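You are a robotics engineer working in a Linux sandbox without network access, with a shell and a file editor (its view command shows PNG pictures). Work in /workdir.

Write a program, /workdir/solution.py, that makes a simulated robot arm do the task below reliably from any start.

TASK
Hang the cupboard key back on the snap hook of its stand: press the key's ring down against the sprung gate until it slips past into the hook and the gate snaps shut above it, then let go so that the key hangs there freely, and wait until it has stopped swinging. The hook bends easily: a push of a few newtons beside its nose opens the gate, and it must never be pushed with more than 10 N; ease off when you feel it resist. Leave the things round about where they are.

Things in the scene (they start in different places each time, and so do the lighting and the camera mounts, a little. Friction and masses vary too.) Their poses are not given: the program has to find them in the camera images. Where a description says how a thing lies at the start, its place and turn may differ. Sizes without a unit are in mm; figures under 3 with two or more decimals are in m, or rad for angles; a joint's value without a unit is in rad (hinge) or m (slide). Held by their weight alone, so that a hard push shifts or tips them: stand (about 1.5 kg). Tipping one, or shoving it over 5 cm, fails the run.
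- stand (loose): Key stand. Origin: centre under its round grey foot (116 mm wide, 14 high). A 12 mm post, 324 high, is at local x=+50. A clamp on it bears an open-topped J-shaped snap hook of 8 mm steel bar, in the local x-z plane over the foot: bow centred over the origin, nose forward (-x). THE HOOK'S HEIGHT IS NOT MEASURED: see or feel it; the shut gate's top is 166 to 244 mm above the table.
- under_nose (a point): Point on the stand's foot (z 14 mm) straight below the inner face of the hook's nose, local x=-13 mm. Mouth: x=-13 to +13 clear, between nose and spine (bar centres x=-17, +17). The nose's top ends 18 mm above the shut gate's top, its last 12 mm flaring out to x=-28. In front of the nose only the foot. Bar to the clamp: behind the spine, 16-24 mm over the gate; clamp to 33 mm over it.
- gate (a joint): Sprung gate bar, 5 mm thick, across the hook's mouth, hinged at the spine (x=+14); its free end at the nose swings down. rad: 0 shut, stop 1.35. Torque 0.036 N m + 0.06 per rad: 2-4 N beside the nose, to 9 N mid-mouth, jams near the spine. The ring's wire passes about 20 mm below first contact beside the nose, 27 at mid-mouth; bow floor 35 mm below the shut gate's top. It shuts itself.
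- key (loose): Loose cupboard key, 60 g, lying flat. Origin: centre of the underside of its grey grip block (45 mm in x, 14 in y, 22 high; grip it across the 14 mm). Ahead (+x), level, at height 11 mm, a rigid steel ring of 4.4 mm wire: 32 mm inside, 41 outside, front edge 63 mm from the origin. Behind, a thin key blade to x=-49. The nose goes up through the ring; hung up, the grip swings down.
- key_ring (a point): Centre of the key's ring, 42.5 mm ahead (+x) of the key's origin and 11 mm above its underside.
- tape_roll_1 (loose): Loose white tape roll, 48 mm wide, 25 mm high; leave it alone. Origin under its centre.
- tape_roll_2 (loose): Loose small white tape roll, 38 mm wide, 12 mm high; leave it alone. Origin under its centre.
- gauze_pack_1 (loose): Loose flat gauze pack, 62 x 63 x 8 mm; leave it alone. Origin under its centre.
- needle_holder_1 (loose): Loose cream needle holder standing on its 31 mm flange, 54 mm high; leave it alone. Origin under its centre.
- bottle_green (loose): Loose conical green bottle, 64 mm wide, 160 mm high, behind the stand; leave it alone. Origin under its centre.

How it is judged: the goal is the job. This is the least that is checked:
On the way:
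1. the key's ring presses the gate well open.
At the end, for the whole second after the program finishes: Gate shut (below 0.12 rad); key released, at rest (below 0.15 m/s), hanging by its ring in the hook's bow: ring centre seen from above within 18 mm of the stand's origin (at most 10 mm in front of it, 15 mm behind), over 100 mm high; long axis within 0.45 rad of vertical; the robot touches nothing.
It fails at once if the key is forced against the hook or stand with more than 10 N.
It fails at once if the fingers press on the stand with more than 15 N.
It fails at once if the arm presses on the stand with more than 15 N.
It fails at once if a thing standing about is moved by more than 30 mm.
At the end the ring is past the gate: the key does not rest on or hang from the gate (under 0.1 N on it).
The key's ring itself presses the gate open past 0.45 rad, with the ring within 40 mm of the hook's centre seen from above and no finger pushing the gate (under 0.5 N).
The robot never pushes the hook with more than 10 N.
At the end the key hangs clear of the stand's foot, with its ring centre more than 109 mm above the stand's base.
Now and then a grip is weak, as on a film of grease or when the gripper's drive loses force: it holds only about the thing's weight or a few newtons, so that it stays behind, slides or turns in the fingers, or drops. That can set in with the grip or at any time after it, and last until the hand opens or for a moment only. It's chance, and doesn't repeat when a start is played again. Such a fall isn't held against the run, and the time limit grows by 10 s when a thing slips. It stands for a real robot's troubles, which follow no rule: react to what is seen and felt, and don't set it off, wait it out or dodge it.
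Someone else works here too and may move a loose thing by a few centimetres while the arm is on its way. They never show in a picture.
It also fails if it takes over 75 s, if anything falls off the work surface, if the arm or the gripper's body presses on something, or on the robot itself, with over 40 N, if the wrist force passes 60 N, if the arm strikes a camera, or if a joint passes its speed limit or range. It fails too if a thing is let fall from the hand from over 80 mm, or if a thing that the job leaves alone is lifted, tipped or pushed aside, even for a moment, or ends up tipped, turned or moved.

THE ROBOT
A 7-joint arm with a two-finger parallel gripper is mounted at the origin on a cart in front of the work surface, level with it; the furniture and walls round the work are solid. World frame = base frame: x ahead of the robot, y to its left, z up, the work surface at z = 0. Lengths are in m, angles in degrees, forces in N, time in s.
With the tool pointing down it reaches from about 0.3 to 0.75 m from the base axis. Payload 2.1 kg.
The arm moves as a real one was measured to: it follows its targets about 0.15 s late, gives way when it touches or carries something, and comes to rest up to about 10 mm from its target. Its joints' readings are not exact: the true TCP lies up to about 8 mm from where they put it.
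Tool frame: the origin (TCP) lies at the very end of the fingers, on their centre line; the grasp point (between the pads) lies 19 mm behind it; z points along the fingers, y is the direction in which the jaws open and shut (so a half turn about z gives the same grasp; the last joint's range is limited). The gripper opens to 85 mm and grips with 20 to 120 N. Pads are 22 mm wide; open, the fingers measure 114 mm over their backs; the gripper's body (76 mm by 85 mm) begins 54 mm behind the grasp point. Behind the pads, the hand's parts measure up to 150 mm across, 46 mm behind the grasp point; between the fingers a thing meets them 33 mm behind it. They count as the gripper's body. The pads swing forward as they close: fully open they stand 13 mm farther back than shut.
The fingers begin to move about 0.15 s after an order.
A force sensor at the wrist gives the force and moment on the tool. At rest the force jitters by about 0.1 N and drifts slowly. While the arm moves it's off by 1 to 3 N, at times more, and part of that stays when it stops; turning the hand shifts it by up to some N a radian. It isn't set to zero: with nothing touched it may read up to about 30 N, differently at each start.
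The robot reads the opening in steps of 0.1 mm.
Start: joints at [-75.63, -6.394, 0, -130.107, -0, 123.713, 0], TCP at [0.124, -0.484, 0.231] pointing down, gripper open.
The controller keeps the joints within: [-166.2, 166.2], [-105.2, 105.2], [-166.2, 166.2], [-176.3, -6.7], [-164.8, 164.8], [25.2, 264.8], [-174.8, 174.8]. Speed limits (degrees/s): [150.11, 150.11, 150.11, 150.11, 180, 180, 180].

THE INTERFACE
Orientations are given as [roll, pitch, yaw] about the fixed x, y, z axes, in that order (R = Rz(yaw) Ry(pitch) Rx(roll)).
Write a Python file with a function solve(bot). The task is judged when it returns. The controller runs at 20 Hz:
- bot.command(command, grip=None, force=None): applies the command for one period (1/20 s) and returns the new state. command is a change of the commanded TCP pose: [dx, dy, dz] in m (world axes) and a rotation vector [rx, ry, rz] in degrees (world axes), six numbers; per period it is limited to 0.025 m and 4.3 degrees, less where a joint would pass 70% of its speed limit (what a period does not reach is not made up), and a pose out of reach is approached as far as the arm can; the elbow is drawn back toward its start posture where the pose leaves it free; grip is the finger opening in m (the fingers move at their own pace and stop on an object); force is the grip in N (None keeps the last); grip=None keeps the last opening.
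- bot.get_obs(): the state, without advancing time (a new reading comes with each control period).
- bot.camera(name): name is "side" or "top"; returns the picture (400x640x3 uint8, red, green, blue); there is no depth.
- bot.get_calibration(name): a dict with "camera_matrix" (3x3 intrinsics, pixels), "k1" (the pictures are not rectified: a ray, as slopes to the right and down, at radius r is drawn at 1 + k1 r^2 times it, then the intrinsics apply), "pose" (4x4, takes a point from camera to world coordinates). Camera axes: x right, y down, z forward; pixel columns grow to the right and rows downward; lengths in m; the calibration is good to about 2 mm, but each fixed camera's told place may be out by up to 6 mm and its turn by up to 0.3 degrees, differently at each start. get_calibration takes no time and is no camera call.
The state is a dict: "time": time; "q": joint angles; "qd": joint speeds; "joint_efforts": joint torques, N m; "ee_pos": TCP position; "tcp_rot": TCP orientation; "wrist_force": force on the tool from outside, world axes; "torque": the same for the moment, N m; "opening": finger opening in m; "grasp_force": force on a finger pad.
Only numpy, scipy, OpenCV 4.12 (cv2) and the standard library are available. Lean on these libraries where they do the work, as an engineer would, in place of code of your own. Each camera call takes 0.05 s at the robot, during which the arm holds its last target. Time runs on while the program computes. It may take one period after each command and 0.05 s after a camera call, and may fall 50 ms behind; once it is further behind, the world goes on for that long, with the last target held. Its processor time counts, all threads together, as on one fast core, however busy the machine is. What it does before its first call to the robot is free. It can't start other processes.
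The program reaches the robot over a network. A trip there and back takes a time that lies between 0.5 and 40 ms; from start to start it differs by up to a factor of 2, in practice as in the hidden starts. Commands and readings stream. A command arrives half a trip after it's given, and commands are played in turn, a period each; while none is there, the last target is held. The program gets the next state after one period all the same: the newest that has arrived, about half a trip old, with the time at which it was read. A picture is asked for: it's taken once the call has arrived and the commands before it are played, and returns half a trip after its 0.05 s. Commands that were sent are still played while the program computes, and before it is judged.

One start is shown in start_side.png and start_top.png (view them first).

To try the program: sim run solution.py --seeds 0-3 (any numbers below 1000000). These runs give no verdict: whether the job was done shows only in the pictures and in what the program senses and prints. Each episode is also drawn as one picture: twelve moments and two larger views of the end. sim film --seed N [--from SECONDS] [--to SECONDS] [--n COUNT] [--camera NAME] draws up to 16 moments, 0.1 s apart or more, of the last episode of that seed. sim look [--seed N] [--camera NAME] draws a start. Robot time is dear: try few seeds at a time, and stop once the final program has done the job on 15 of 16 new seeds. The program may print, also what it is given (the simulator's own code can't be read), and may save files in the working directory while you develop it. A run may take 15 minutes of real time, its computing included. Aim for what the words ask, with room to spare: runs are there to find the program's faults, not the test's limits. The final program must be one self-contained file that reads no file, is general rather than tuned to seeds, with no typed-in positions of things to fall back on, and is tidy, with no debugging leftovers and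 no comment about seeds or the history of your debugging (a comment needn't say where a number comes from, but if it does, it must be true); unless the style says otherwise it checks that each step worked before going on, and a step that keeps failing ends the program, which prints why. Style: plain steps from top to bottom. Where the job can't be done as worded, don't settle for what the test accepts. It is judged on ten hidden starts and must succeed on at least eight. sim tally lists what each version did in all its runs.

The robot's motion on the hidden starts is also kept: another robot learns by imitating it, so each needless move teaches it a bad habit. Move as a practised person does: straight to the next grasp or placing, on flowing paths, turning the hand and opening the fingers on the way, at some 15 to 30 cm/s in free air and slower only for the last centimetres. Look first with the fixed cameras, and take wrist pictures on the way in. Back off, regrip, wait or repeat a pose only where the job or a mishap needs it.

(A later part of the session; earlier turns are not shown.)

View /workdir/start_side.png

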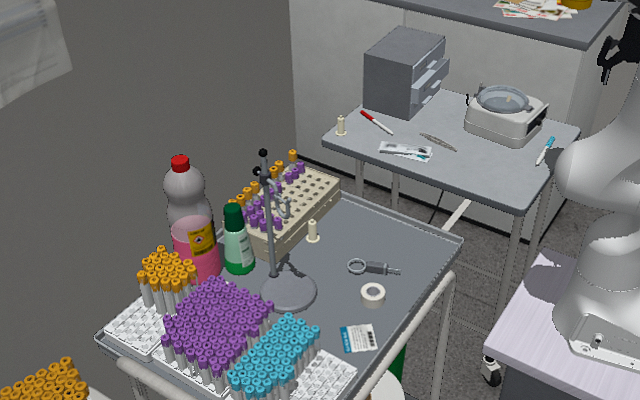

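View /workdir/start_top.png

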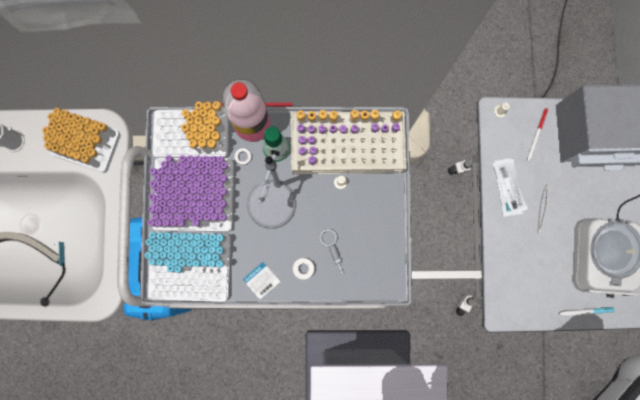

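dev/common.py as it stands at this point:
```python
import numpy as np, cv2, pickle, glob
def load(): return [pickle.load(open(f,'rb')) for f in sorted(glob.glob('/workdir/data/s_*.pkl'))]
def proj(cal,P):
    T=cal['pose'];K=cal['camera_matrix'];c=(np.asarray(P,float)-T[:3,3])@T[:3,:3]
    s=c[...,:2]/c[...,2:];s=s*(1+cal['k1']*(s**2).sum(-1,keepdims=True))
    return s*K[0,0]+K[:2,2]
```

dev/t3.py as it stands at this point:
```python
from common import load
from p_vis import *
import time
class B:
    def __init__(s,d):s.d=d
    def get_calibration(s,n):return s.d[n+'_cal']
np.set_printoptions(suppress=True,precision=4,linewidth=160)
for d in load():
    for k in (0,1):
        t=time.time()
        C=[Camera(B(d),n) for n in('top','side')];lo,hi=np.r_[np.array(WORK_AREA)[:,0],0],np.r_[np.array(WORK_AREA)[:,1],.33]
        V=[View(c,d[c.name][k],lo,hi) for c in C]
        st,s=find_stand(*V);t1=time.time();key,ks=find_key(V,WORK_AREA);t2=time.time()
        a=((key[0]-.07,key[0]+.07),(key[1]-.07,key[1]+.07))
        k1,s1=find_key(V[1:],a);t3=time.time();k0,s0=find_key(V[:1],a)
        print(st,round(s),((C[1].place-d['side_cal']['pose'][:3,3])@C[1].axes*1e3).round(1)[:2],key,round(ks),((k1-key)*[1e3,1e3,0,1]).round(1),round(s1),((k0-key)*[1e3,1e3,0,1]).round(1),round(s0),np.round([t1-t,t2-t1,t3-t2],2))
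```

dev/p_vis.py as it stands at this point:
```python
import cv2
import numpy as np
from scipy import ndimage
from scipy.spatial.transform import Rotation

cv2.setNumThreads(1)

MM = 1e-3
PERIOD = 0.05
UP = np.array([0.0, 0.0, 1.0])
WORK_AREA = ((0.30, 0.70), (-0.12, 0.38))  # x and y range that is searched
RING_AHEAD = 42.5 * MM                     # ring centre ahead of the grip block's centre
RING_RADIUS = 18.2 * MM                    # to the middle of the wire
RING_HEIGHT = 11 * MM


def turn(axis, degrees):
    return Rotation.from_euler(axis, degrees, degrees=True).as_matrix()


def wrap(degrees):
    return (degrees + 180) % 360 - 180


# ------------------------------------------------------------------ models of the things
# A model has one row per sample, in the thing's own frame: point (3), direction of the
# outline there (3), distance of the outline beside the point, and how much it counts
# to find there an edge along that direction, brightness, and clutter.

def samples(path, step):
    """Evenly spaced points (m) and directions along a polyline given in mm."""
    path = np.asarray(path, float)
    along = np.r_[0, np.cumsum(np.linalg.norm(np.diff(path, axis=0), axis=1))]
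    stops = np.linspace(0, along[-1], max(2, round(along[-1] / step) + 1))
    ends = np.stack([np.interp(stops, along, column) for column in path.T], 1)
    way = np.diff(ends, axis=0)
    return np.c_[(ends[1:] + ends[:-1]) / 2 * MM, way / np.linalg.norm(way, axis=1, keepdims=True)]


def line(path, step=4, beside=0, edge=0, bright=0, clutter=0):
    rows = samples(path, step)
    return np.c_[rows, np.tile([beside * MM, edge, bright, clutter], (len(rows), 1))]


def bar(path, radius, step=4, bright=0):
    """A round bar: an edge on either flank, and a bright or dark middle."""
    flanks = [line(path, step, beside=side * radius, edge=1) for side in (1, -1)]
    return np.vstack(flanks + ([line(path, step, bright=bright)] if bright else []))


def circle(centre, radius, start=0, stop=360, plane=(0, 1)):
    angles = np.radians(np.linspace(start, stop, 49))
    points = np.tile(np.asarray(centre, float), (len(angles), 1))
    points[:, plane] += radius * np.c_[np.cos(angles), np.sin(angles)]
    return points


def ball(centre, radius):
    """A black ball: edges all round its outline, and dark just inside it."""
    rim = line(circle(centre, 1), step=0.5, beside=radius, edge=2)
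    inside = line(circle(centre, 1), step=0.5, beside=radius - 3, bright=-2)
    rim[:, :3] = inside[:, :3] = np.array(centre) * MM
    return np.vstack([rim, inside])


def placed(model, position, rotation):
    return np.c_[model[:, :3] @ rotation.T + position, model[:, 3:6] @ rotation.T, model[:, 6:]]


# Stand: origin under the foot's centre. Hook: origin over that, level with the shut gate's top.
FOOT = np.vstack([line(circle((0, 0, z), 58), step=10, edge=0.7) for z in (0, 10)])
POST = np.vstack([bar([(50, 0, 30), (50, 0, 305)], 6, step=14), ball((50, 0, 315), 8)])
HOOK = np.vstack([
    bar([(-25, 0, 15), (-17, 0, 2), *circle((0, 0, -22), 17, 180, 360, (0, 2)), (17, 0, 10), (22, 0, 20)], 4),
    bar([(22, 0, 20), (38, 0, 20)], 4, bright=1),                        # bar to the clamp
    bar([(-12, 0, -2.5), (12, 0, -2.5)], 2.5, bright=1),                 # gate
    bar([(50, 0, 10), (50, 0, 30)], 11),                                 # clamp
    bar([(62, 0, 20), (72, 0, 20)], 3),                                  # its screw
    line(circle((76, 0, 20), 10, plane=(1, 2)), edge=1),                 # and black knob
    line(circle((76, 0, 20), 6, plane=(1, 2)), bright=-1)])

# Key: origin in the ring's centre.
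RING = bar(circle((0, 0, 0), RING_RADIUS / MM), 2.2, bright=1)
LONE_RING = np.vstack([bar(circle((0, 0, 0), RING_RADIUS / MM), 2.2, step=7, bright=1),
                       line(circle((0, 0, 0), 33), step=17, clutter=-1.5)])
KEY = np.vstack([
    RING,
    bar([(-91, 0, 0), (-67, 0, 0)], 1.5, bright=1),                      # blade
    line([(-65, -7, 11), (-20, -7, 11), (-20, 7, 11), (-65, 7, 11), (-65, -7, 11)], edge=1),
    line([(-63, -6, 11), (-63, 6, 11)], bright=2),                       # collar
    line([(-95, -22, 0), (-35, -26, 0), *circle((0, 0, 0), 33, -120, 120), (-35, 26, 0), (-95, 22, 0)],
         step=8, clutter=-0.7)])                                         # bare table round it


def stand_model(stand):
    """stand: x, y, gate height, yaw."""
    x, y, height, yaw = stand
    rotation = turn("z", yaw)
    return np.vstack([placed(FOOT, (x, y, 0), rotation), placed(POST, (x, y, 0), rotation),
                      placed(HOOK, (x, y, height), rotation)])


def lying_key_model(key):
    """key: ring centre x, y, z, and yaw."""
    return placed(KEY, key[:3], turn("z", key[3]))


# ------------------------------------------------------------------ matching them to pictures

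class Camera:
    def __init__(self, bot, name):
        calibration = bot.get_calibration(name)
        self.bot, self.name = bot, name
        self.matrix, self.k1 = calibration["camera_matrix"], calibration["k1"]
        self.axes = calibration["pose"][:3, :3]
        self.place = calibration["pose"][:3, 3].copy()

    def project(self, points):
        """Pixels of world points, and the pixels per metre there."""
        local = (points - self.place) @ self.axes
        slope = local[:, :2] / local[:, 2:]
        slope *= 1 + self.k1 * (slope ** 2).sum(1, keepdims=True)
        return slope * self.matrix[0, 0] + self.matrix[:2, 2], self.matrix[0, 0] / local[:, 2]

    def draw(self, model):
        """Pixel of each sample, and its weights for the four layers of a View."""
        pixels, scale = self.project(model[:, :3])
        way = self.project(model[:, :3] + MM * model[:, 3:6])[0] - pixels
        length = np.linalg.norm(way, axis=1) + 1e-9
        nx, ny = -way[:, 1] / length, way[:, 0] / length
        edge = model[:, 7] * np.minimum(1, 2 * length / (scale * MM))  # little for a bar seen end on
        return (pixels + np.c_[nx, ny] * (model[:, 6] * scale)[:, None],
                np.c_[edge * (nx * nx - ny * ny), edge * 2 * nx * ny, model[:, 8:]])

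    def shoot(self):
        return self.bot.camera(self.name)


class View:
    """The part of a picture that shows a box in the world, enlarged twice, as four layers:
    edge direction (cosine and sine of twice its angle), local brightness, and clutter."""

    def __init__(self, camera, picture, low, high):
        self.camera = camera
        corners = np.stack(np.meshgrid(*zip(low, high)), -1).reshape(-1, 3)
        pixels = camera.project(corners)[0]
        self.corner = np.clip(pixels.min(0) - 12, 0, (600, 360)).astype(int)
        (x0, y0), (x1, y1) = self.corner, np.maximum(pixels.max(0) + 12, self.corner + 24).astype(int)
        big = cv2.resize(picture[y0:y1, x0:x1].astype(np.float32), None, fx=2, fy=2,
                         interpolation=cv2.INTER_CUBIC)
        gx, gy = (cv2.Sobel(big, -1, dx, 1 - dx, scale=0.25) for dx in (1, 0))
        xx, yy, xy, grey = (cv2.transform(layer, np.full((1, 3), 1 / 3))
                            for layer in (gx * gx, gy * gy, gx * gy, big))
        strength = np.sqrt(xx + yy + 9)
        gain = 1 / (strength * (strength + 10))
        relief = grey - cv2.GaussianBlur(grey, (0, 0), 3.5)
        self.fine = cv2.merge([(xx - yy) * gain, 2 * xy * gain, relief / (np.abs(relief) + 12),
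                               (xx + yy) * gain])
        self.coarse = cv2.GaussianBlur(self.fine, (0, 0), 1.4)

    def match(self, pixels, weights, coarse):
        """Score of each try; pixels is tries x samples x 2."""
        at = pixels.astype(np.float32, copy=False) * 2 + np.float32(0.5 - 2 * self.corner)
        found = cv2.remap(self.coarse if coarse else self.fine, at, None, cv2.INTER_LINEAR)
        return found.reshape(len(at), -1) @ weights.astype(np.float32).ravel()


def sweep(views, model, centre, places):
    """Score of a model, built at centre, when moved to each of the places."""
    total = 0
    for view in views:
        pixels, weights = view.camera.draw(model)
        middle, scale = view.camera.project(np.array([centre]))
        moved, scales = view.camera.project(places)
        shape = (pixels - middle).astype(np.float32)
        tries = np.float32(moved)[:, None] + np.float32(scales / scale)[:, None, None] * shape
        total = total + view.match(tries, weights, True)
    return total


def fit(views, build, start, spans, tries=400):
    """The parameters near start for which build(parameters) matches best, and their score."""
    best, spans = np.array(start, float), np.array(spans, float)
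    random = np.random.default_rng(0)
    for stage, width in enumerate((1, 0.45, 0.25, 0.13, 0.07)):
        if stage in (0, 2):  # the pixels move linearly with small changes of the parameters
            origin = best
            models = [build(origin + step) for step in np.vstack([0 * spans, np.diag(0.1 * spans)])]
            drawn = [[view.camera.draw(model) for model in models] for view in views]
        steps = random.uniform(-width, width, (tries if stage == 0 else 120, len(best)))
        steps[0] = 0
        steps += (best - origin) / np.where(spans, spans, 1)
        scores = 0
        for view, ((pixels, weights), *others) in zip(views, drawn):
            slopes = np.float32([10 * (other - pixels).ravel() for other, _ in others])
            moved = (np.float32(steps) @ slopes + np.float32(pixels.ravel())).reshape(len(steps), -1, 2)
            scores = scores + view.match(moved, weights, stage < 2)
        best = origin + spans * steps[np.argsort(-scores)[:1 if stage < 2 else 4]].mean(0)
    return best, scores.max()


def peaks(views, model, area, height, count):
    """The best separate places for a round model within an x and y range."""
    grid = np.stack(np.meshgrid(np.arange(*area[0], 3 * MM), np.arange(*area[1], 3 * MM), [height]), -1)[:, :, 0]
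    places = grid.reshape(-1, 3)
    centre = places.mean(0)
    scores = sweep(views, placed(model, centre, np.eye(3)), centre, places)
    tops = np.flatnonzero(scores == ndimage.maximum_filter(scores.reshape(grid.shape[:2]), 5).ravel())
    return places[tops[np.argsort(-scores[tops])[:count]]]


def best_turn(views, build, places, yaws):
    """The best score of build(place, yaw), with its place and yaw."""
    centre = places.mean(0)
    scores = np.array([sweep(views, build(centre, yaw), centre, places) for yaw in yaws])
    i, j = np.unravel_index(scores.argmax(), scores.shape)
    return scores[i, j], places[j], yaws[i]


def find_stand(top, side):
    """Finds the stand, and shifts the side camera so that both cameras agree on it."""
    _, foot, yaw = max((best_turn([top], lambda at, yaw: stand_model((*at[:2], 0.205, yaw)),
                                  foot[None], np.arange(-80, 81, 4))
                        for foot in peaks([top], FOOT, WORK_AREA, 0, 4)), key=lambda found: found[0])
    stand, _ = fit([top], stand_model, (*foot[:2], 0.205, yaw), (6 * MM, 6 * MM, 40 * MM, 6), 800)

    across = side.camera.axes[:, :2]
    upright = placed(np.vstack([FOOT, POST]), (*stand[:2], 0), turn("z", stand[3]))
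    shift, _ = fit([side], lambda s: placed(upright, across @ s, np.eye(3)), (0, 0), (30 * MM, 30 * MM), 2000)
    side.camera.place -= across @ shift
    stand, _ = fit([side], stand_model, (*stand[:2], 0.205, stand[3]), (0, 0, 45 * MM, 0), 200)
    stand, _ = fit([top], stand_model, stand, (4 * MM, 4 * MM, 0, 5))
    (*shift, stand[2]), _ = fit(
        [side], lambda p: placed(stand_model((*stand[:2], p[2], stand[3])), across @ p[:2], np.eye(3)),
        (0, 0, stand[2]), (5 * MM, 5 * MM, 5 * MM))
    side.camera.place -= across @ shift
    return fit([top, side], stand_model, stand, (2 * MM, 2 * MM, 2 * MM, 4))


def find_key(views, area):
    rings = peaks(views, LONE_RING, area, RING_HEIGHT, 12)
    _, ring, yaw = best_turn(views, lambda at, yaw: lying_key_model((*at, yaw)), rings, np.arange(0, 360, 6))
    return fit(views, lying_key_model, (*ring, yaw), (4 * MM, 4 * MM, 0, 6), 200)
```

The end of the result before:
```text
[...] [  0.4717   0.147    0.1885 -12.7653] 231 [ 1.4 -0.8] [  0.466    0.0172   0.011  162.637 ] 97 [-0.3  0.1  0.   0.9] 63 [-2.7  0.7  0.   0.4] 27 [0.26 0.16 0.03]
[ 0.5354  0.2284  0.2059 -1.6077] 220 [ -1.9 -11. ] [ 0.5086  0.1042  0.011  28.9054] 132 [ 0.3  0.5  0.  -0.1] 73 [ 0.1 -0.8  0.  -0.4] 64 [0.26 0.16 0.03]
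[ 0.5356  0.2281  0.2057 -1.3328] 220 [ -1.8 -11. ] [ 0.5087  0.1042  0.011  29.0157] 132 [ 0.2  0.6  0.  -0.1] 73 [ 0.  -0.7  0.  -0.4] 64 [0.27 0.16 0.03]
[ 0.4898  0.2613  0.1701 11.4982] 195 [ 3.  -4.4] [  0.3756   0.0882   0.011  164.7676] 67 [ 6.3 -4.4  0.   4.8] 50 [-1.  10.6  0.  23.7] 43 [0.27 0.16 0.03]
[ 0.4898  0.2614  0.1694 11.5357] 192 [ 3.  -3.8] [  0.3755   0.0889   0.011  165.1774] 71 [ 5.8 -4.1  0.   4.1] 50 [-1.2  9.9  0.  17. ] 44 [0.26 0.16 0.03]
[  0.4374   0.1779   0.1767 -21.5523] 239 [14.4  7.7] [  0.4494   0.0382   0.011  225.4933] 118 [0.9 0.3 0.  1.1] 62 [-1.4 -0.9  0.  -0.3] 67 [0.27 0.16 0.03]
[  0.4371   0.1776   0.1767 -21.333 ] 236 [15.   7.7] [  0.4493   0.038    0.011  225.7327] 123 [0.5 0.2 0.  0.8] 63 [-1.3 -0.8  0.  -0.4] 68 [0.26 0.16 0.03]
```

```bash
cd /workdir/dev; cat > t5.py <<'E'
from common import load,pickle
import numpy as np
src=open('p_vis.py').read()
class B:
    def __init__(s,d):s.d=d
    def get_calibration(s,n):return s.d[n+'_cal']
np.set_printoptions(suppress=True,precision=2,linewidth=160)
D=load()
truth=[(.4675,.1646,156),(.4207,.168,183),(.5563,-.014,353.7),(.4982,.028,5),(.504,.09,7),(.515,.041,314),(.4688,-.0024,0),(.5017,.0334,325),(.466,.017,162.6),(.5086,.104,29),(.448,.087,121),(.4494,.038,225.5)]
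g={};exec(src,g);places=[]
lo,hi=np.array([.3,-.12,0]),np.array([.7,.38,.33])
for d in D:
    C=[g['Camera'](B(d),n) for n in('top','side')];g['find_stand'](*[g['View'](c,d[c.name][0],lo,hi) for c in C]);places.append(C)
extra='''line([(-63, -6, 11), (-63, 6, 11)], bright=2),'''
def ev(name,reps):
    s=src
    for a,b in reps:
        assert a in s,a; s=s.replace(a,b)
    g={};exec(s,g);out=[]
    for d,C,t in zip(D,places,truth):
        V=[g['View'](c,d[c.name][0],lo,hi) for c in C];r=[]
        for vs in(V,V[1:]):
            k,sc=g['fit'](vs,g['lying_key_model'],(t[0],t[1],.011,t[2]),(.005,.005,0,5))
            pk=g['peaks'](vs,g['LONE_RING'],g['WORK_AREA'],.011,14);far=np.linalg.norm(pk-k[:3],axis=1)>.009
            _,p,y=g['best_turn'](vs,lambda at,yaw:g['lying_key_model']((*at,yaw)),pk[far],np.arange(0,360,6))
            r+=[sc,g['fit'](vs,g['lying_key_model'],(*p,y),(.004,.004,0,5))[1],np.argmin(far) if not far.all() else 99]
        out.append(r)
    o=np.array(out);print(name);print('  ',o[:,0]/o[:,1],o[:,2].max(),o[:,0].min(),o[:,1].max());print('  ',o[:,3]/o[:,4],o[:,5].max(),o[:,3].min(),o[:,4].max())
sat=[("(strength + 10)","(strength + 2)"),("+ 12),","+ 6),")]
blk=[(extra,extra+'*[line([(-63, y, -11), (-22, y, -11)], edge=0.7) for y in (-7, 7)], *[line([(-59, y, -3), (-24, y, -3)], bright=-1) for y in (-7, 7)],')]
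cl=[("clutter=-0.7","clutter=-1.5")]
ins=[(extra,extra+'line(circle((0,0,0),6),clutter=-1),')]
ev('base',[]);ev('sat',sat);ev('blk',blk);ev('sat blk',sat+blk);ev('sat blk cl',sat+blk+cl);ev('blk cl',blk+cl);ev('sat blk cl ins',sat+blk+cl+ins)
E
OMP_NUM_THREADS=1 python3 t5.py
```

```text
base
   [1.87 1.52 1.74 1.49 1.63 1.93 1.52 2.12 1.31 1.68 1.5  2.36] 1.0 85.21478271484375 78.11300659179688
   [1.45 1.22 1.8  1.49 1.4  1.37 1.6  1.68 1.28 1.39 1.14 1.65] 1.0 56.48360061645508 55.716400146484375
sat
   [1.87 1.55 1.74 1.5  1.56 2.01 1.48 2.01 1.29 1.64 1.53 2.21] 1.0 109.94268035888672 99.70606994628906
   [1.4  1.24 1.79 1.47 1.44 1.33 1.54 1.55 1.21 1.34 1.1  1.58] 1.0 67.5460433959961 66.22063446044922
blk
   [2.18 1.74 1.98 1.71 1.88 2.14 1.73 2.68 1.59 1.81 1.92 2.37] 1.0 98.00435638427734 78.91337585449219
   [1.65 1.27 1.98 1.74 1.71 1.67 1.74 1.91 1.55 1.67 1.35 1.63] 1.0 66.04518127441406 54.477378845214844
sat blk
   [2.2  1.78 1.97 1.78 1.82 2.21 1.72 2.56 1.58 1.77 1.96 2.4 ] 1.0 125.36431884765625 100.12973022460938
   [1.6  1.4  1.98 1.66 1.77 1.64 1.63 1.78 1.52 1.63 1.39 1.59] 1.0 78.70463562011719 64.30482482910156
sat blk cl
   [2.69 2.39 2.44 1.98 2.23 3.03 1.94 3.07 1.81 2.1  2.41 3.47] 1.0 115.60893249511719 79.54126739501953
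   [1.77 1.51 2.19 1.67 1.96 1.73 1.8  1.96 1.63 1.74 1.5  1.69] 1.0 62.259342193603516 54.154693603515625
blk cl
   [2.52 2.24 2.18 1.82 2.19 2.84 1.91 3.03 1.76 2.06 2.23 3.17] 1.0 95.15754699707031 65.51905822753906
   [1.77 1.39 2.1  1.72 1.79 1.75 1.86 2.06 1.59 1.73 1.48 1.61] 1.0 54.498680114746094 48.835182189941406
sat blk cl ins
   [3.06 3.21 2.85 2.16 2.53 4.79 2.14 3.61 2.   2.37 2.83 4.67] 1.0 108.13272857666016 68.02478790283203
   [1.82 1.6  2.36 1.71 2.03 1.79 1.89 2.05 1.71 1.79 1.51 1.81] 1.0 55.7767333984375 49.54522705078125
```

```bash
cd /workdir/dev; python3 - <<'E'
s=open('p_vis.py').read()
s=s.replace('''    line([(-63, -6, 11), (-63, 6, 11)], bright=2),                       # collar
''','''    *[line([(-63, y, -11), (-22, y, -11)], edge=0.7) for y in (-7, 7)],
    *[line([(-59, y, -3), (-24, y, -3)], bright=-1) for y in (-7, 7)],   # block's shaded sides
    line([(-63, -6, 11), (-63, 6, 11)], bright=2),                       # collar
    line(circle((0, 0, 0), 6), clutter=-1),                              # bare table in the ring
''').replace("clutter=-0.7)])                                         # bare table round it","clutter=-1.5)])                                         # and round the key")
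s=s.replace("(strength + 10)","(strength + 6)").replace("+ 12),","+ 9),")
a=s.index("def best_turn");b=s.index("def find_stand")
s=s[:a]+'''def best_turns(views, build, places, yaws):
    """For each place, best first: the top score of build(place, yaw), the place, and that yaw."""
    centre = places.mean(0)
    scores = np.array([sweep(views, build(centre, yaw), centre, places) for yaw in yaws])
    return [(scores[:, i].max(), places[i], yaws[scores[:, i].argmax()]) for i in np.argsort(-scores.max(0))]


def highest(fits):
    return max(fits, key=lambda found: found[1])


'''+s[b:]
s=s.replace("max((best_turn([top]","max((best_turns([top]").replace("np.arange(-80, 81, 4))","np.arange(-80, 81, 4))[0]")
a=s.index("    _, ring, yaw = best_turn")
s=s[:a]+'''    guesses = best_turns(views, lambda at, yaw: lying_key_model((*at, yaw)), rings, np.arange(0, 360, 8))
    return highest(fit(views, lying_key_model, (*ring, yaw), (6 * MM, 6 * MM, 0, 9), 200)
                   for _, ring, yaw in guesses[:3])
'''
open('p_vis.py','w').write(s)
E
OMP_NUM_THREADS=1 python3 t3.py | awk 'NR%2'
cat > p_proto.py <<'E'

import pickle, time
DOWN = turn("x", 180)
def orient(p):
    return Rotation.from_rotvec([p[3], p[4], 0], degrees=True).as_matrix() @ turn("z", p[5]) @ DOWN
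class Arm:
    def __init__(s, bot):
        s.bot=bot; s.state=bot.get_obs(); s.pose=np.r_[s.state['ee_pos'],0,0,s.state['tcp_rot'][2]]; s.log=[]
    def step(s,p,grip=None,force=None):
        r=Rotation.from_matrix(orient(p)@orient(s.pose).T).as_rotvec(degrees=True)
        s.state=s.bot.command(np.r_[p[:3]-s.pose[:3],r],grip=grip,force=force); s.pose=np.array(p); s.log.append((s.pose,s.state))
    def move(s,pts,T,grip=None):
        from scipy.interpolate import BPoly
        c=BPoly(np.array([s.pose,*pts])[:,None],[0,1]);n=round(T/PERIOD)
        for i in range(1,n+1):
            u=i/n; s.step(c(u*u*(3-2*u)),grip)
    def hold(s,T,grip=None,force=None):
        for _ in range(round(T/PERIOD)): s.step(s.pose,grip,force)
def solve(bot):
    C=[Camera(bot,n) for n in('top','side')];lo,hi=np.r_[np.array(WORK_AREA)[:,0],0],np.r_[np.array(WORK_AREA)[:,1],.33]
    shots=[]
    def shot(tag):
        im=[c.shoot() for c in C];shots.append((tag,im,bot.get_obs()));return im
    im=shot('start');V=[View(c,i,lo,hi) for c,i in zip(C,im)]
    st,_=find_stand(*V);key,ks=find_key(V,WORK_AREA);print(st,key,ks,bot.get_obs()['time'])
    arm=Arm(bot)
    g=key[:3]-turn('z',key[3])[:,0]*(RING_AHEAD+.002);az=np.degrees(np.arctan2(g[1],g[0]))
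    yaw=az+np.clip(wrap(key[3]-az),-168,168)
    P=np.array([g[0],g[1],.07,0,0,yaw])
    arm.move([P+[-.05,-.05,.15,0,0,0],P],3.8,.045);shot('above');arm.hold(.3)
    im=shot('above2');k2,s2=find_key([View(C[1],im[1],key[:3]-.1,key[:3]+.1)],np.c_[key[:2]-.07,key[:2]+.07]);print(k2,s2)
    P[:2]+=(k2-key)[:2];P[2]=.012;arm.move([P],.8);arm.hold(.6);shot('down');arm.hold(1,0.0,80);shot('grip')
    tilt=25;R=turn('z',st[3]);lean=-tilt*R[:,1];ky=max(st[3],10)
    H=np.r_[0,0,0,lean[:2],ky];ring=np.r_[st[:2],st[2]]+R@[-.06,0,.035]
    H[:3]=ring-orient(H)@[.0445,0,0]
    arm.move([P+[0,0,.15,0,0,0],H+[-.1,-.02,0,0,0,0],H],3);arm.hold(.3);shot('hover');arm.hold(.5);shot('hover2')
    H2=H+np.r_[R@[.0,0,-.04],0,0,0];arm.move([H+np.r_[R@[-.03,0,0],0,0,0]],1);arm.hold(.5);shot('back');arm.move([H2+np.r_[R@[-.03,0,0],0,0,0]],2.5);arm.hold(.5);shot('low')
    pickle.dump(dict(log=arm.log,shots=shots,C=[(c.matrix,c.k1,c.axes,c.place) for c in C],st=st,key=key,k2=k2),open('/workdir/data/p_%d.pkl'%(st[0]*1e4),'wb'))
E
cat p_vis.py p_proto.py > proto.py; cd ..; sim run dev/proto.py --seeds 1-4
```

```text
[0.4601 0.0558 0.217  8.06  ] 241 [-3.3 -9.7] [  0.4674   0.1647   0.011  156.0734] 169 [-0.2 -0.5  0.  -0.1] 87 [0.2 0.4 0.  0.2] 86 [0.81 0.19 0.05]
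[ 0.5172  0.2759  0.1916 20.4033] 233 [-2.9  5.7] [  0.4199   0.1694   0.011  182.3892] 94 [ 1.7 -2.8  0.   5.8] 64 [-0.1  0.4  0.  -0.5] 62 [0.31 0.18 0.05]
[  0.5054   0.2485   0.2105 -17.5733] 250 [ 4.6 -3.1] [  0.5563  -0.0142   0.011  353.7296] 133 [-0.2  1.6  0.  -1.1] 76 [   0.    -1.4    0.  -359.3] 87 [0.3  0.19 0.05]
[0.4875 0.19   0.1729 3.7182] 254 [2.4 2.6] [0.4982 0.028  0.011  7.2877] 121 [-0.3 -0.8  0.  -2.7] 75 [0.3 0.5 0.  3.7] 60 [0.27 0.17 0.04]
[ 0.5141  0.2165  0.1704 -9.5257] 243 [1.  0.8] [0.5036 0.0906 0.011  4.1982] 118 [ 0.5 -0.4  0.  -3.3] 75 [-0.2 -0.6  0.   3.4] 61 [0.25 0.17 0.04]
[ 0.5213  0.2613  0.1735 14.2214] 217 [ 3.7 -0.3] [  0.515   0.041   0.011 314.248] 129 [0.6 0.1 0.  0.7] 78 [-1.1 -0.   0.  -0.7] 57 [0.25 0.17 0.04]
[ 0.4908  0.17    0.2431 -5.8841] 244 [2.3 0.6] [ 0.469  -0.0021  0.011  -0.543 ] 133 [-0.9  1.1  0.  -2.8] 76 [ 0.4 -0.8  0.   0.5] 77 [0.25 0.17 0.05]
[ 0.5008  0.2576  0.2339 13.1561] 249 [-3.5  6. ] [  0.5017   0.0333   0.011  324.6409] 162 [-0.1 -0.5  0.  -0.3] 91 [ 0.4  0.9  0.  -3.2] 76 [0.26 0.17 0.04]
[  0.4716   0.1469   0.1886 -12.7067] 252 [ 1.6 -0.9] [  0.4629   0.0236   0.011  158.2424] 98 [ 2.3 -6.   0.   3. ] 62 [ 0.8 -2.7  0.   2.4] 46 [0.27 0.17 0.04]
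[ 0.5356  0.2282  0.2057 -1.3516] 243 [ -1.9 -10.9] [ 0.5086  0.1043  0.011  28.8196] 138 [ 0.3  0.3  0.  -6.6] 80 [ 0.1 -0.8  0.  -0.3] 83 [0.26 0.17 0.04]
[ 0.4898  0.2614  0.1701 11.5248] 221 [ 3.  -4.4] [  0.4515   0.0844   0.011  120.3466] 127 [ 0.4 -0.2  0.   0.3] 63 [ 0.   0.   0.  -0.2] 66 [0.27 0.18 0.05]
[  0.4374   0.1781   0.1767 -21.6136] 265 [14.3  7.8] [  0.4473   0.0378   0.011  224.4674] 122 [3.  0.2 0.  7.9] 64 [ 0.3 -0.7  0.   0.6] 83 [0.27 0.17 0.04]
seed 1: ran (18.22 s, 0.71 s of it while the program computed)
  peaks (forces smoothed over 0.04 s; joint_speed as a share of its limit): {'wrist_N': 1.22, 'joint_speed': 0.49}
  printed:
    [ 0.51739172  0.27576382  0.19170833 20.8098677 ] [4.20292694e-01 1.68772368e-01 1.10000000e-02 1.83112197e+02] 95.39345 0.625
    [3.62918449e-01 1.10923337e-01 1.10000000e-02 7.07838259e+01] 40.25628
seed 2: ran (18.06 s, 0.53 s of it while the program computed)
  peaks (forces smoothed over 0.04 s; joint_speed as a share of its limit): {'wrist_N': 4.62, 'joint_speed': 0.27}; upsets: ['key was moved 19 mm at 3.1 s']
  printed:
    [  0.50494369   0.24899354   0.21089703 -17.6730154 ] [ 5.56081400e-01 -1.39679212e-02  1.10000000e-02  3.53876047e+02] 129.69035 0.6083
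    [ 5.72226768e-01 -2.17132304e-02  1.10000000e-02  3.50754158e+02] 47.63143
seed 3: ran (18.37 s, 0.62 s of it while the program computed)
  peaks (forces smoothed over 0.04 s; joint_speed as a share of its limit): {'wrist_N': 5.79, 'joint_speed': 0.24}; upsets: ['key was moved 25 mm at 2.7 s']
  printed:
    [0.48739138 0.19002974 0.17296604 3.59567946] [0.4981168 0.0280224 0.011     7.5187404] 122.22905 0.6583
    [4.85113242e-01 4.95937035e-02 1.10000000e-02 1.39956999e+02] 42.044533
seed 4: ran (18.06 s, 0.62 s of it while the program computed)
  peaks (forces smoothed over 0.04 s; joint_speed as a share of its limit): {'wrist_N': 1.02, 'joint_speed': 0.23}
  printed:
    [ 0.52128158  0.26126666  0.17367591 14.25430214] [5.14714468e-01 4.09510307e-02 1.10000000e-02 3.13970185e+02] 132.96054 0.625
    [ 5.30964634e-01 -3.30531489e-02  1.10000000e-02  8.96710925e+01] 29.383543
seed 1 drawn, picture: /workdir/pics/film_16_1.png
seed 2 drawn, picture: /workdir/pics/film_16_2.png
seed 3 drawn, picture: /workdir/pics/film_16_3.png
seed 4 drawn, picture: /workdir/pics/film_16_4.png
4 run
```

View /workdir/pics/film_16_2.png

```bash
cd /workdir/dev; cat > t6.py <<'E'
from common import *
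np.set_printoptions(suppress=True,precision=1,linewidth=200)
fs=sorted(glob.glob('../data/p_*'));print(fs)
rows=[]
for f in fs:
    d=pickle.load(open(f,'rb'));S={t:im for t,im,_ in d['shots']}
    rows.append(np.hstack([S[t][i][y:y+230,x:x+230,::-1] for t in('above2','grip','hover2') for i,(x,y) in enumerate([(200,90),(210,110)])]))
cv2.imwrite('../pics/z.png',cv2.resize(np.vstack(rows),None,fx=1.45,fy=1.45,interpolation=cv2.INTER_CUBIC))
d=pickle.load(open(fs[1],'rb'))
for p,s in d['log'][::4]: print('%.2f'%s['time'],p[:3]*1e3,(s['ee_pos']-p[:3])*1e3,p[5].round(),s['tcp_rot'],s['wrist_force'],round(s['opening']*1e3,1),round(s['grasp_force']),s['q'][[3,5,6]].round())
E
python3 t6.py
```

View /workdir/pics/z.png

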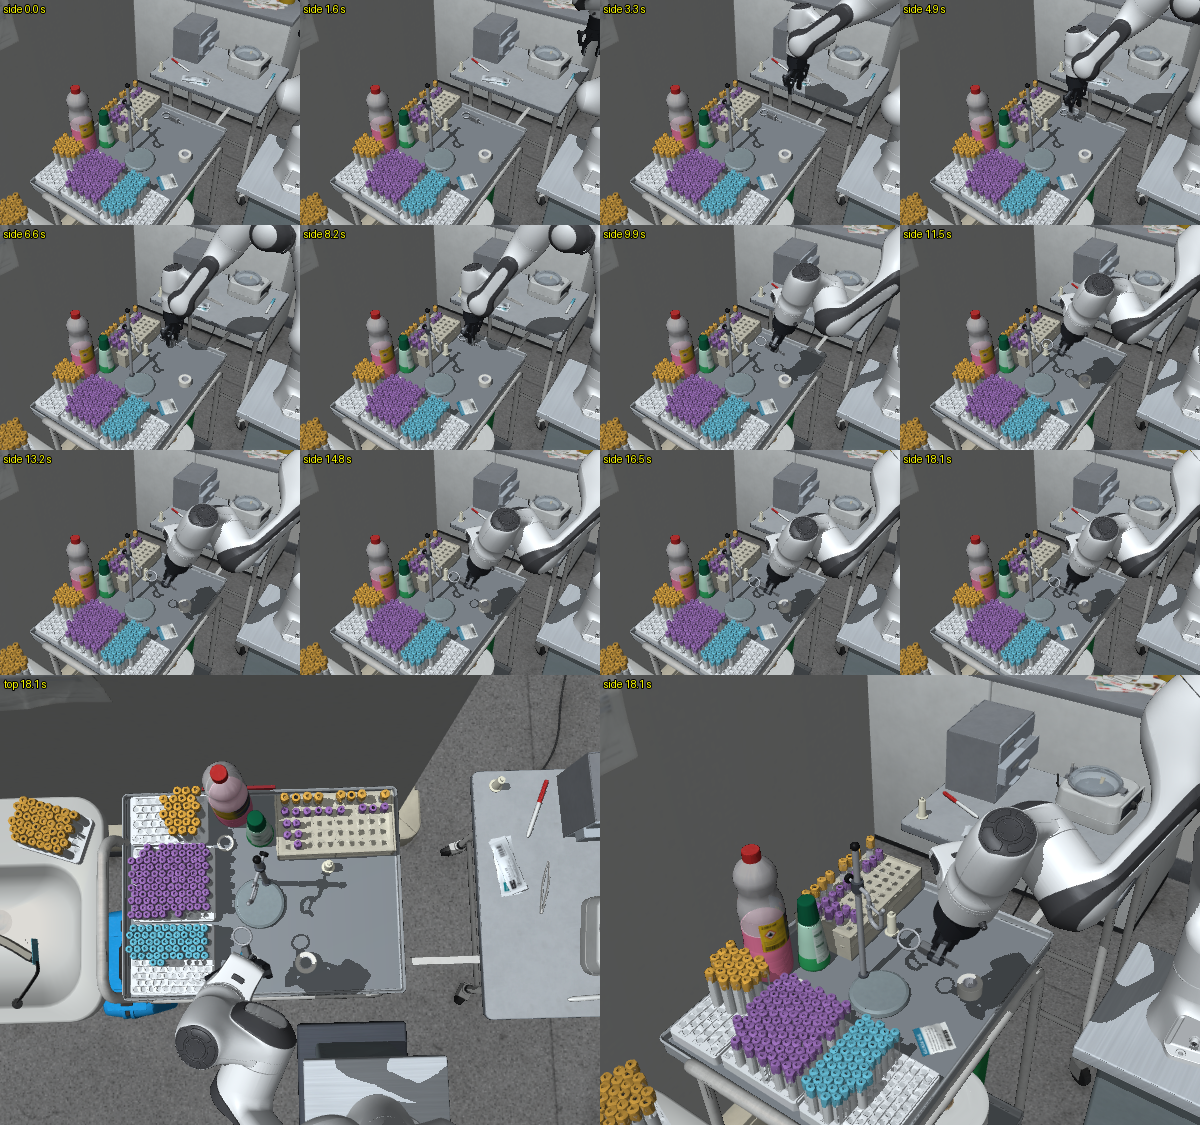

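```text
['../data/p_4873.pkl', '../data/p_5049.pkl', '../data/p_5173.pkl', '../data/p_5212.pkl']
0.72 [ 124.4 -483.6  231.2] [-0.4 -0.4  0. ] -76.0 [180.    0.  -75.6] [ -0.3  -2.7 -10.6] 85.4 0 [-130.  124.   -0.]
0.93 [ 132.4 -473.5  230.9] [ -8.  -10.2   0.1] -74.0 [180.    0.  -75.6] [ -0.8  -3.  -10.2] 76.6 0 [-130.  124.    0.]
1.12 [ 149.8 -451.7  230.2] [-15.2 -24.4  -3. ] -70.0 [179.9   0.6 -74.2] [ -0.7  -3.4 -10.4] 47.7 0 [-131.  124.   -0.]
1.32 [ 174.8 -420.2  228.6] [-19.1 -34.1  -3.8] -65.0 [179.7   1.  -70.8] [ -0.6  -4.  -11.3] 45.0 0 [-133.  124.   -0.]
1.52 [ 205.6 -381.6  226.1] [-24.  -39.4  -1.4] -59.0 [179.3   1.2 -65.6] [  0.2  -2.8 -11.9] 45.0 0 [-137.  124.   -1.]
1.73 [ 240.2 -338.3  222.2] [-26.8 -40.9   0.4] -52.0 [179.3   1.6 -59.4] [ -0.1  -3.6 -11.3] 45.0 0 [-141.  124.   -2.]
1.93 [ 276.8 -292.8  216.6] [-28.9 -40.2   2.2] -45.0 [179.3   1.9 -52.5] [ -1.7  -3.1 -10.1] 45.0 0 [-144.  124.   -3.]
2.12 [ 313.5 -247.1  209.2] [-30.6 -37.8   4.7] -38.0 [179.4   2.2 -45.3] [ -0.5  -2.  -10.8] 45.0 0 [-147.  124.   -3.]
2.33 [ 349.1 -203.1  199.8] [-30.8 -35.5   7. ] -31.0 [179.4   1.9 -38. ] [  0.2  -2.  -11.3] 45.0 0 [-148.  125.   -3.]
2.52 [ 382.1 -162.4  188.4] [-32.4 -32.2  12.5] -25.0 [179.2   1.2 -31. ] [-0.4 -2.7 -9.8] 45.0 0 [-149.  127.   -3.]
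2.73 [ 411.8 -126.2  175.3] [-33.5 -28.9  14.8] -20.0 [179.    0.6 -24.2] [  0.3  -1.1 -11.5] 45.0 0 [-149.  130.   -3.]
2.92 [437.5 -95.1 160.7] [-31.  -24.   15.8] -15.0 [179.5   0.3 -18.9] [ -0.7  -1.2 -10.7] 45.0 0 [-148.  132.   -3.]
3.12 [458.9 -69.4 145.1] [-26.8 -18.   17.1] -12.0 [-179.6    0.3  -14.8] [ -0.1  -2.2 -10.4] 45.0 0 [-145.  135.   -2.]
3.33 [476.1 -49.2 129.1] [-23.6 -14.4  17.2] -9.0 [-179.5    0.4  -11.5] [  0.   -2.7 -10.5] 45.0 0 [-143.  137.    0.]
3.52 [489.2 -34.  113.5] [-20.2 -10.5  16.6] -8.0 [-179.5    0.6   -9. ] [  0.2  -1.8 -10. ] 45.0 0 [-141.  139.    2.]
3.73 [498.7 -23.2  99. ] [-16.9  -6.   15.4] -7.0 [-179.5    0.7   -7.3] [ -0.6  -2.4 -10.1] 45.0 0 [-139.  141.    4.]
3.92 [505.2 -16.1  86.6] [-14.3  -3.7  13.5] -6.0 [-179.4    0.8   -6.4] [ -0.1  -1.6 -10.1] 45.0 0 [-138.  142.    6.]
4.12 [509.3 -11.8  77.1] [-11.9  -1.9  10.5] -6.0 [-179.4    0.9   -5.9] [ -0.7  -2.3 -10.4] 45.0 0 [-137.  144.    7.]
4.33 [511.4  -9.7  71.4] [-9.8 -0.3  6.9] -6.0 [-179.4    1.    -5.7] [  0.1  -2.2 -10.6] 45.0 0 [-136.  145.    7.]
4.68 [511.8  -9.2  70. ] [-7.1  0.9  1.9] -6.0 [-179.4    1.    -5.6] [ -0.4  -2.2 -10.4] 45.0 0 [-136.  145.    8.]
4.88 [511.8  -9.2  70. ] [-6.6  0.4  2. ] -6.0 [-179.5    1.    -5.6] [ -0.2  -2.2 -10.3] 45.0 0 [-135.  145.    8.]
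5.24 [513.3  -9.9  64.6] [-8.   0.6  7. ] -6.0 [-179.8    1.    -5.6] [ -0.3  -2.  -10.5] 45.0 0 [-135.  145.    8.]
5.44 [518.4 -12.4  46.4] [-12.6   2.   21.1] -6.0 [-179.8    0.9   -5.7] [-0.7 -1.8 -9.5] 45.0 0 [-135.  146.    8.]
5.64 [524.2 -15.2  25.5] [-15.5   3.2  23.8] -6.0 [-179.5    1.    -5.9] [ -0.5  -1.6 -10.5] 45.0 0 [-135.  148.    8.]
5.84 [527.8 -16.9  12.7] [-13.    2.3  13.6] -6.0 [-179.3    1.1   -5.9] [ -0.5  -2.2 -10.3] 45.0 0 [-133.  151.    8.]
6.04 [528. -17.  12.] [-8.   1.2  0.9] -6.0 [-179.2    1.2   -6. ] [ -0.4  -1.9 -10.8] 45.0 0 [-132.  152.    8.]
6.24 [528. -17.  12.] [-5.3  1.   0.7] -6.0 [-179.4    1.    -5.9] [ -0.3  -2.2 -10.5] 45.0 0 [-132.  152.    8.]
6.44 [528. -17.  12.] [-5.2  0.5  0.6] -6.0 [-179.6    1.    -5.8] [ -0.3  -2.1 -10.4] 45.0 0 [-132.  152.    8.]
6.80 [528. -17.  12.] [-5.3 -0.2  0.3] -6.0 [-179.9    1.    -5.7] [ -0.2  -2.  -10.6] 45.0 0 [-132.  152.    8.]
7.00 [528. -17.  12.] [-5.3 -0.7  0.3] -6.0 [180.    1.   -5.7] [ -0.2  -2.3 -10.5] 20.5 0 [-132.  152.    8.]
7.20 [528. -17.  12.] [-4.3 -1.1  0.9] -6.0 [179.8   0.9  -5.7] [ -0.4  -2.2 -10.9] 11.7 81 [-132.  152.    8.]
7.40 [528. -17.  12.] [-4.4 -1.6  0.7] -6.0 [179.7   0.9  -5.6] [ -0.6  -2.  -11.1] 11.7 81 [-132.  152.    8.]
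7.60 [528. -17.  12.] [-4.4 -1.6  0.6] -6.0 [179.6   0.9  -5.7] [-1.3 -2.  -8. ] 11.7 81 [-132.  152.    8.]
7.97 [527.9 -16.9  15.2] [-4.2 -1.6 -2.7] -6.0 [179.6   0.9  -5.9] [-1.2 -2.  -8.1] 11.7 81 [-131.  152.    8.]
8.17 [527.1 -15.9  28.6] [ -2.2  -2.5 -15.4] -6.0 [179.6   0.8  -6. ] [ -0.5  -2.4 -11.5] 11.7 81 [-131.  152.    8.]
8.37 [523.2 -11.3  49.9] [  8.1  -5.7 -27. ] -6.0 [179.7  -0.3  -6.1] [ -0.5  -2.4 -11.7] 11.7 81 [-131.  152.    8.]
8.57 [513.9  -0.1  76.3] [ 19.7 -11.9 -31.1] -5.0 [179.6  -1.3  -5.8] [  0.5  -2.7 -12. ] 11.7 81 [-132.  150.    8.]
8.77 [498.   19.6 105. ] [ 26.9 -19.4 -32.2] -4.0 [179.3  -2.2  -4.4] [  0.2  -2.5 -11.8] 11.7 81 [-135.  149.    8.]
8.97 [475.9  48.2 133.5] [ 32.8 -25.6 -31.6] -2.0 [178.9  -3.8  -2.6] [ -0.3  -2.9 -11.7] 11.7 81 [-139.  148.    9.]
9.17 [450.   83.8 159.7] [ 35.4 -26.6 -29.2] 0.0 [178.6  -6.1  -0.8] [  0.4  -3.6 -11.9] 11.7 81 [-144.  148.   11.]
9.37 [423.9 123.2 182.1] [ 32.9 -25.1 -25.3] 3.0 [177.9  -8.9   1.4] [  0.1  -1.9 -10.8] 11.7 81 [-149.  147.   16.]
9.57 [401.9 162.  199.9] [ 25.8 -22.7 -20.6] 5.0 [176.3 -12.1   4.1] [  0.9  -2.4 -11.5] 11.7 81 [-153.  147.   21.]
9.77 [387.2 196.4 212.9] [ 15.8 -19.1 -15.7] 7.0 [174.4 -15.2   6.8] [ -0.7  -2.5 -11.6] 11.7 81 [-155.  146.   27.]
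9.97 [381.5 223.4 221.4] [  5.2 -14.8 -11.6] 8.0 [172.5 -17.9   9.1] [-1.  -2.3 -9.8] 11.7 81 [-156.  145.   32.]
10.17 [384.3 241.7 226.3] [ -4.5 -11.2  -9.3] 9.0 [170.9 -19.9  10.9] [ -0.6  -1.9 -11.2] 11.7 81 [-155.  145.   36.]
10.37 [392.7 252.2 228.5] [-10.3  -9.   -2.2] 10.0 [169.6 -21.6  12.1] [ -1.   -2.3 -10.8] 11.7 81 [-154.  144.   39.]
10.57 [401.9 256.9 229.2] [-12.5  -5.2  -0. ] 10.0 [168.9 -22.3  12.7] [ -0.8  -1.9 -11.4] 11.7 81 [-152.  144.   41.]
10.77 [407.2 258.3 229.2] [-10.1  -0.1  -1.5] 10.0 [168.7 -22.1  13. ] [ -0.5  -1.7 -11.3] 11.7 81 [-150.  144.   42.]
10.97 [407.5 258.4 229.2] [-3.3  0.2 -2.4] 10.0 [168.7 -22.   12.9] [ -0.4  -1.8 -11.2] 11.7 81 [-149.  144.   43.]
11.32 [407.5 258.4 229.2] [-1.6 -0.7 -2.1] 10.0 [168.4 -22.   12.9] [ -0.8  -2.  -11.1] 11.7 81 [-149.  144.   43.]
11.53 [407.5 258.4 229.2] [-1.7 -0.8 -1.9] 10.0 [168.4 -22.1  12.9] [ -0.6  -2.  -11.2] 11.7 81 [-149.  144.   44.]
11.72 [407.5 258.4 229.2] [-1.8 -1.  -1.7] 10.0 [168.4 -22.1  12.9] [ -0.6  -2.  -11. ] 11.7 81 [-149.  144.   44.]
12.08 [405.7 258.9 229.2] [-0.3 -1.5 -2. ] 10.0 [168.5 -22.   12.9] [ -0.5  -2.  -11.1] 11.7 81 [-149.  143.   44.]
12.28 [399.4 260.9 229.2] [ 4.3 -2.3 -2.2] 10.0 [168.5 -22.   12.9] [ -0.4  -2.4 -10.9] 11.7 81 [-149.  143.   45.]
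12.48 [391.  263.6 229.2] [ 7.1 -0.6 -3.1] 10.0 [168.5 -21.7  12.9] [ -0.2  -2.7 -11.1] 11.7 81 [-149.  143.   46.]
12.68 [383.4 266.  229.2] [ 7.9  1.8 -4.5] 10.0 [168.5 -21.4  12.9] [ -0.5  -2.1 -10.7] 11.7 81 [-149.  142.   46.]
12.88 [379.1 267.4 229.2] [ 5.6  4.2 -6.4] 10.0 [168.5 -21.1  12.9] [ -0.5  -1.6 -11.1] 11.7 81 [-149.  141.   47.]
13.08 [378.9 267.5 229.2] [ 2.1  5.2 -6.4] 10.0 [168.6 -21.   12.8] [ -0.5  -1.9 -11.4] 11.7 81 [-149.  141.   48.]
13.28 [378.9 267.5 229.2] [ 2.1  4.4 -5.8] 10.0 [168.6 -21.1  12.8] [ -0.4  -1.9 -11.2] 11.7 81 [-149.  141.   48.]
13.64 [378.9 267.5 229.2] [ 1.8  4.1 -5.4] 10.0 [168.6 -21.1  12.8] [ -0.5  -2.  -11.2] 11.7 81 [-149.  141.   48.]
13.84 [378.9 267.5 228.1] [ 1.8  4.  -4.3] 10.0 [168.6 -21.1  12.8] [ -0.4  -2.  -11.2] 11.7 81 [-149.  141.   48.]
14.04 [378.9 267.5 225.8] [ 1.4  3.3 -2.6] 10.0 [168.5 -21.2  12.8] [ -0.5  -1.9 -11.2] 11.7 81 [-149.  141.   49.]
14.24 [378.9 267.5 222.5] [ 0.6  2.  -0.8] 10.0 [168.3 -21.2  12.7] [ -0.6  -1.9 -11.2] 11.7 81 [-150.  141.   49.]
14.44 [378.9 267.5 218.5] [-0.5  0.1  1.2] 10.0 [168.  -21.2  12.7] [ -0.4  -2.  -10.8] 11.7 81 [-150.  141.   50.]
14.64 [378.9 267.5 214. ] [-1.7 -2.1  3.2] 10.0 [167.7 -21.2  12.7] [ -0.6  -1.6 -10.8] 11.7 81 [-150.  141.   50.]
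14.84 [378.9 267.5 209.2] [-2.7 -3.9  4.2] 10.0 [167.3 -21.   12.6] [ -0.7  -2.  -11.2] 11.7 81 [-151.  141.   51.]
15.04 [378.9 267.5 204.5] [-3.2 -5.4  4.2] 10.0 [167.  -20.8  12.6] [ -0.8  -2.2 -11. ] 11.7 81 [-151.  141.   52.]
15.24 [378.9 267.5 200. ] [-3.2 -5.8  4.1] 10.0 [166.8 -20.7  12.6] [ -0.9  -1.8 -11. ] 11.7 81 [-151.  141.   53.]
15.44 [378.9 267.5 195.9] [-3.1 -5.9  3.6] 10.0 [166.8 -20.7  12.6] [ -0.4  -1.9 -10.9] 11.7 81 [-151.  142.   54.]
15.64 [378.9 267.5 192.7] [-3.  -5.9  3. ] 10.0 [166.8 -20.7  12.6] [ -0.5  -2.  -10.9] 11.7 81 [-151.  142.   54.]
15.84 [378.9 267.5 190.4] [-2.9 -5.8  2.2] 10.0 [166.7 -20.7  12.6] [ -0.6  -1.9 -11. ] 11.7 81 [-151.  143.   55.]
16.04 [378.9 267.5 189.3] [-2.7 -5.8  1.1] 10.0 [166.7 -20.7  12.6] [ -0.6  -2.1 -10.9] 11.7 81 [-151.  143.   55.]
16.24 [378.9 267.5 189.2] [-2.6 -5.7  0.3] 10.0 [166.7 -20.7  12.6] [ -0.5  -2.  -11. ] 11.7 81 [-151.  143.   56.]
16.44 [378.9 267.5 189.2] [-2.5 -5.6  0.4] 10.0 [166.8 -20.8  12.6] [ -0.5  -2.  -11.1] 11.7 81 [-151.  143.   56.]
```

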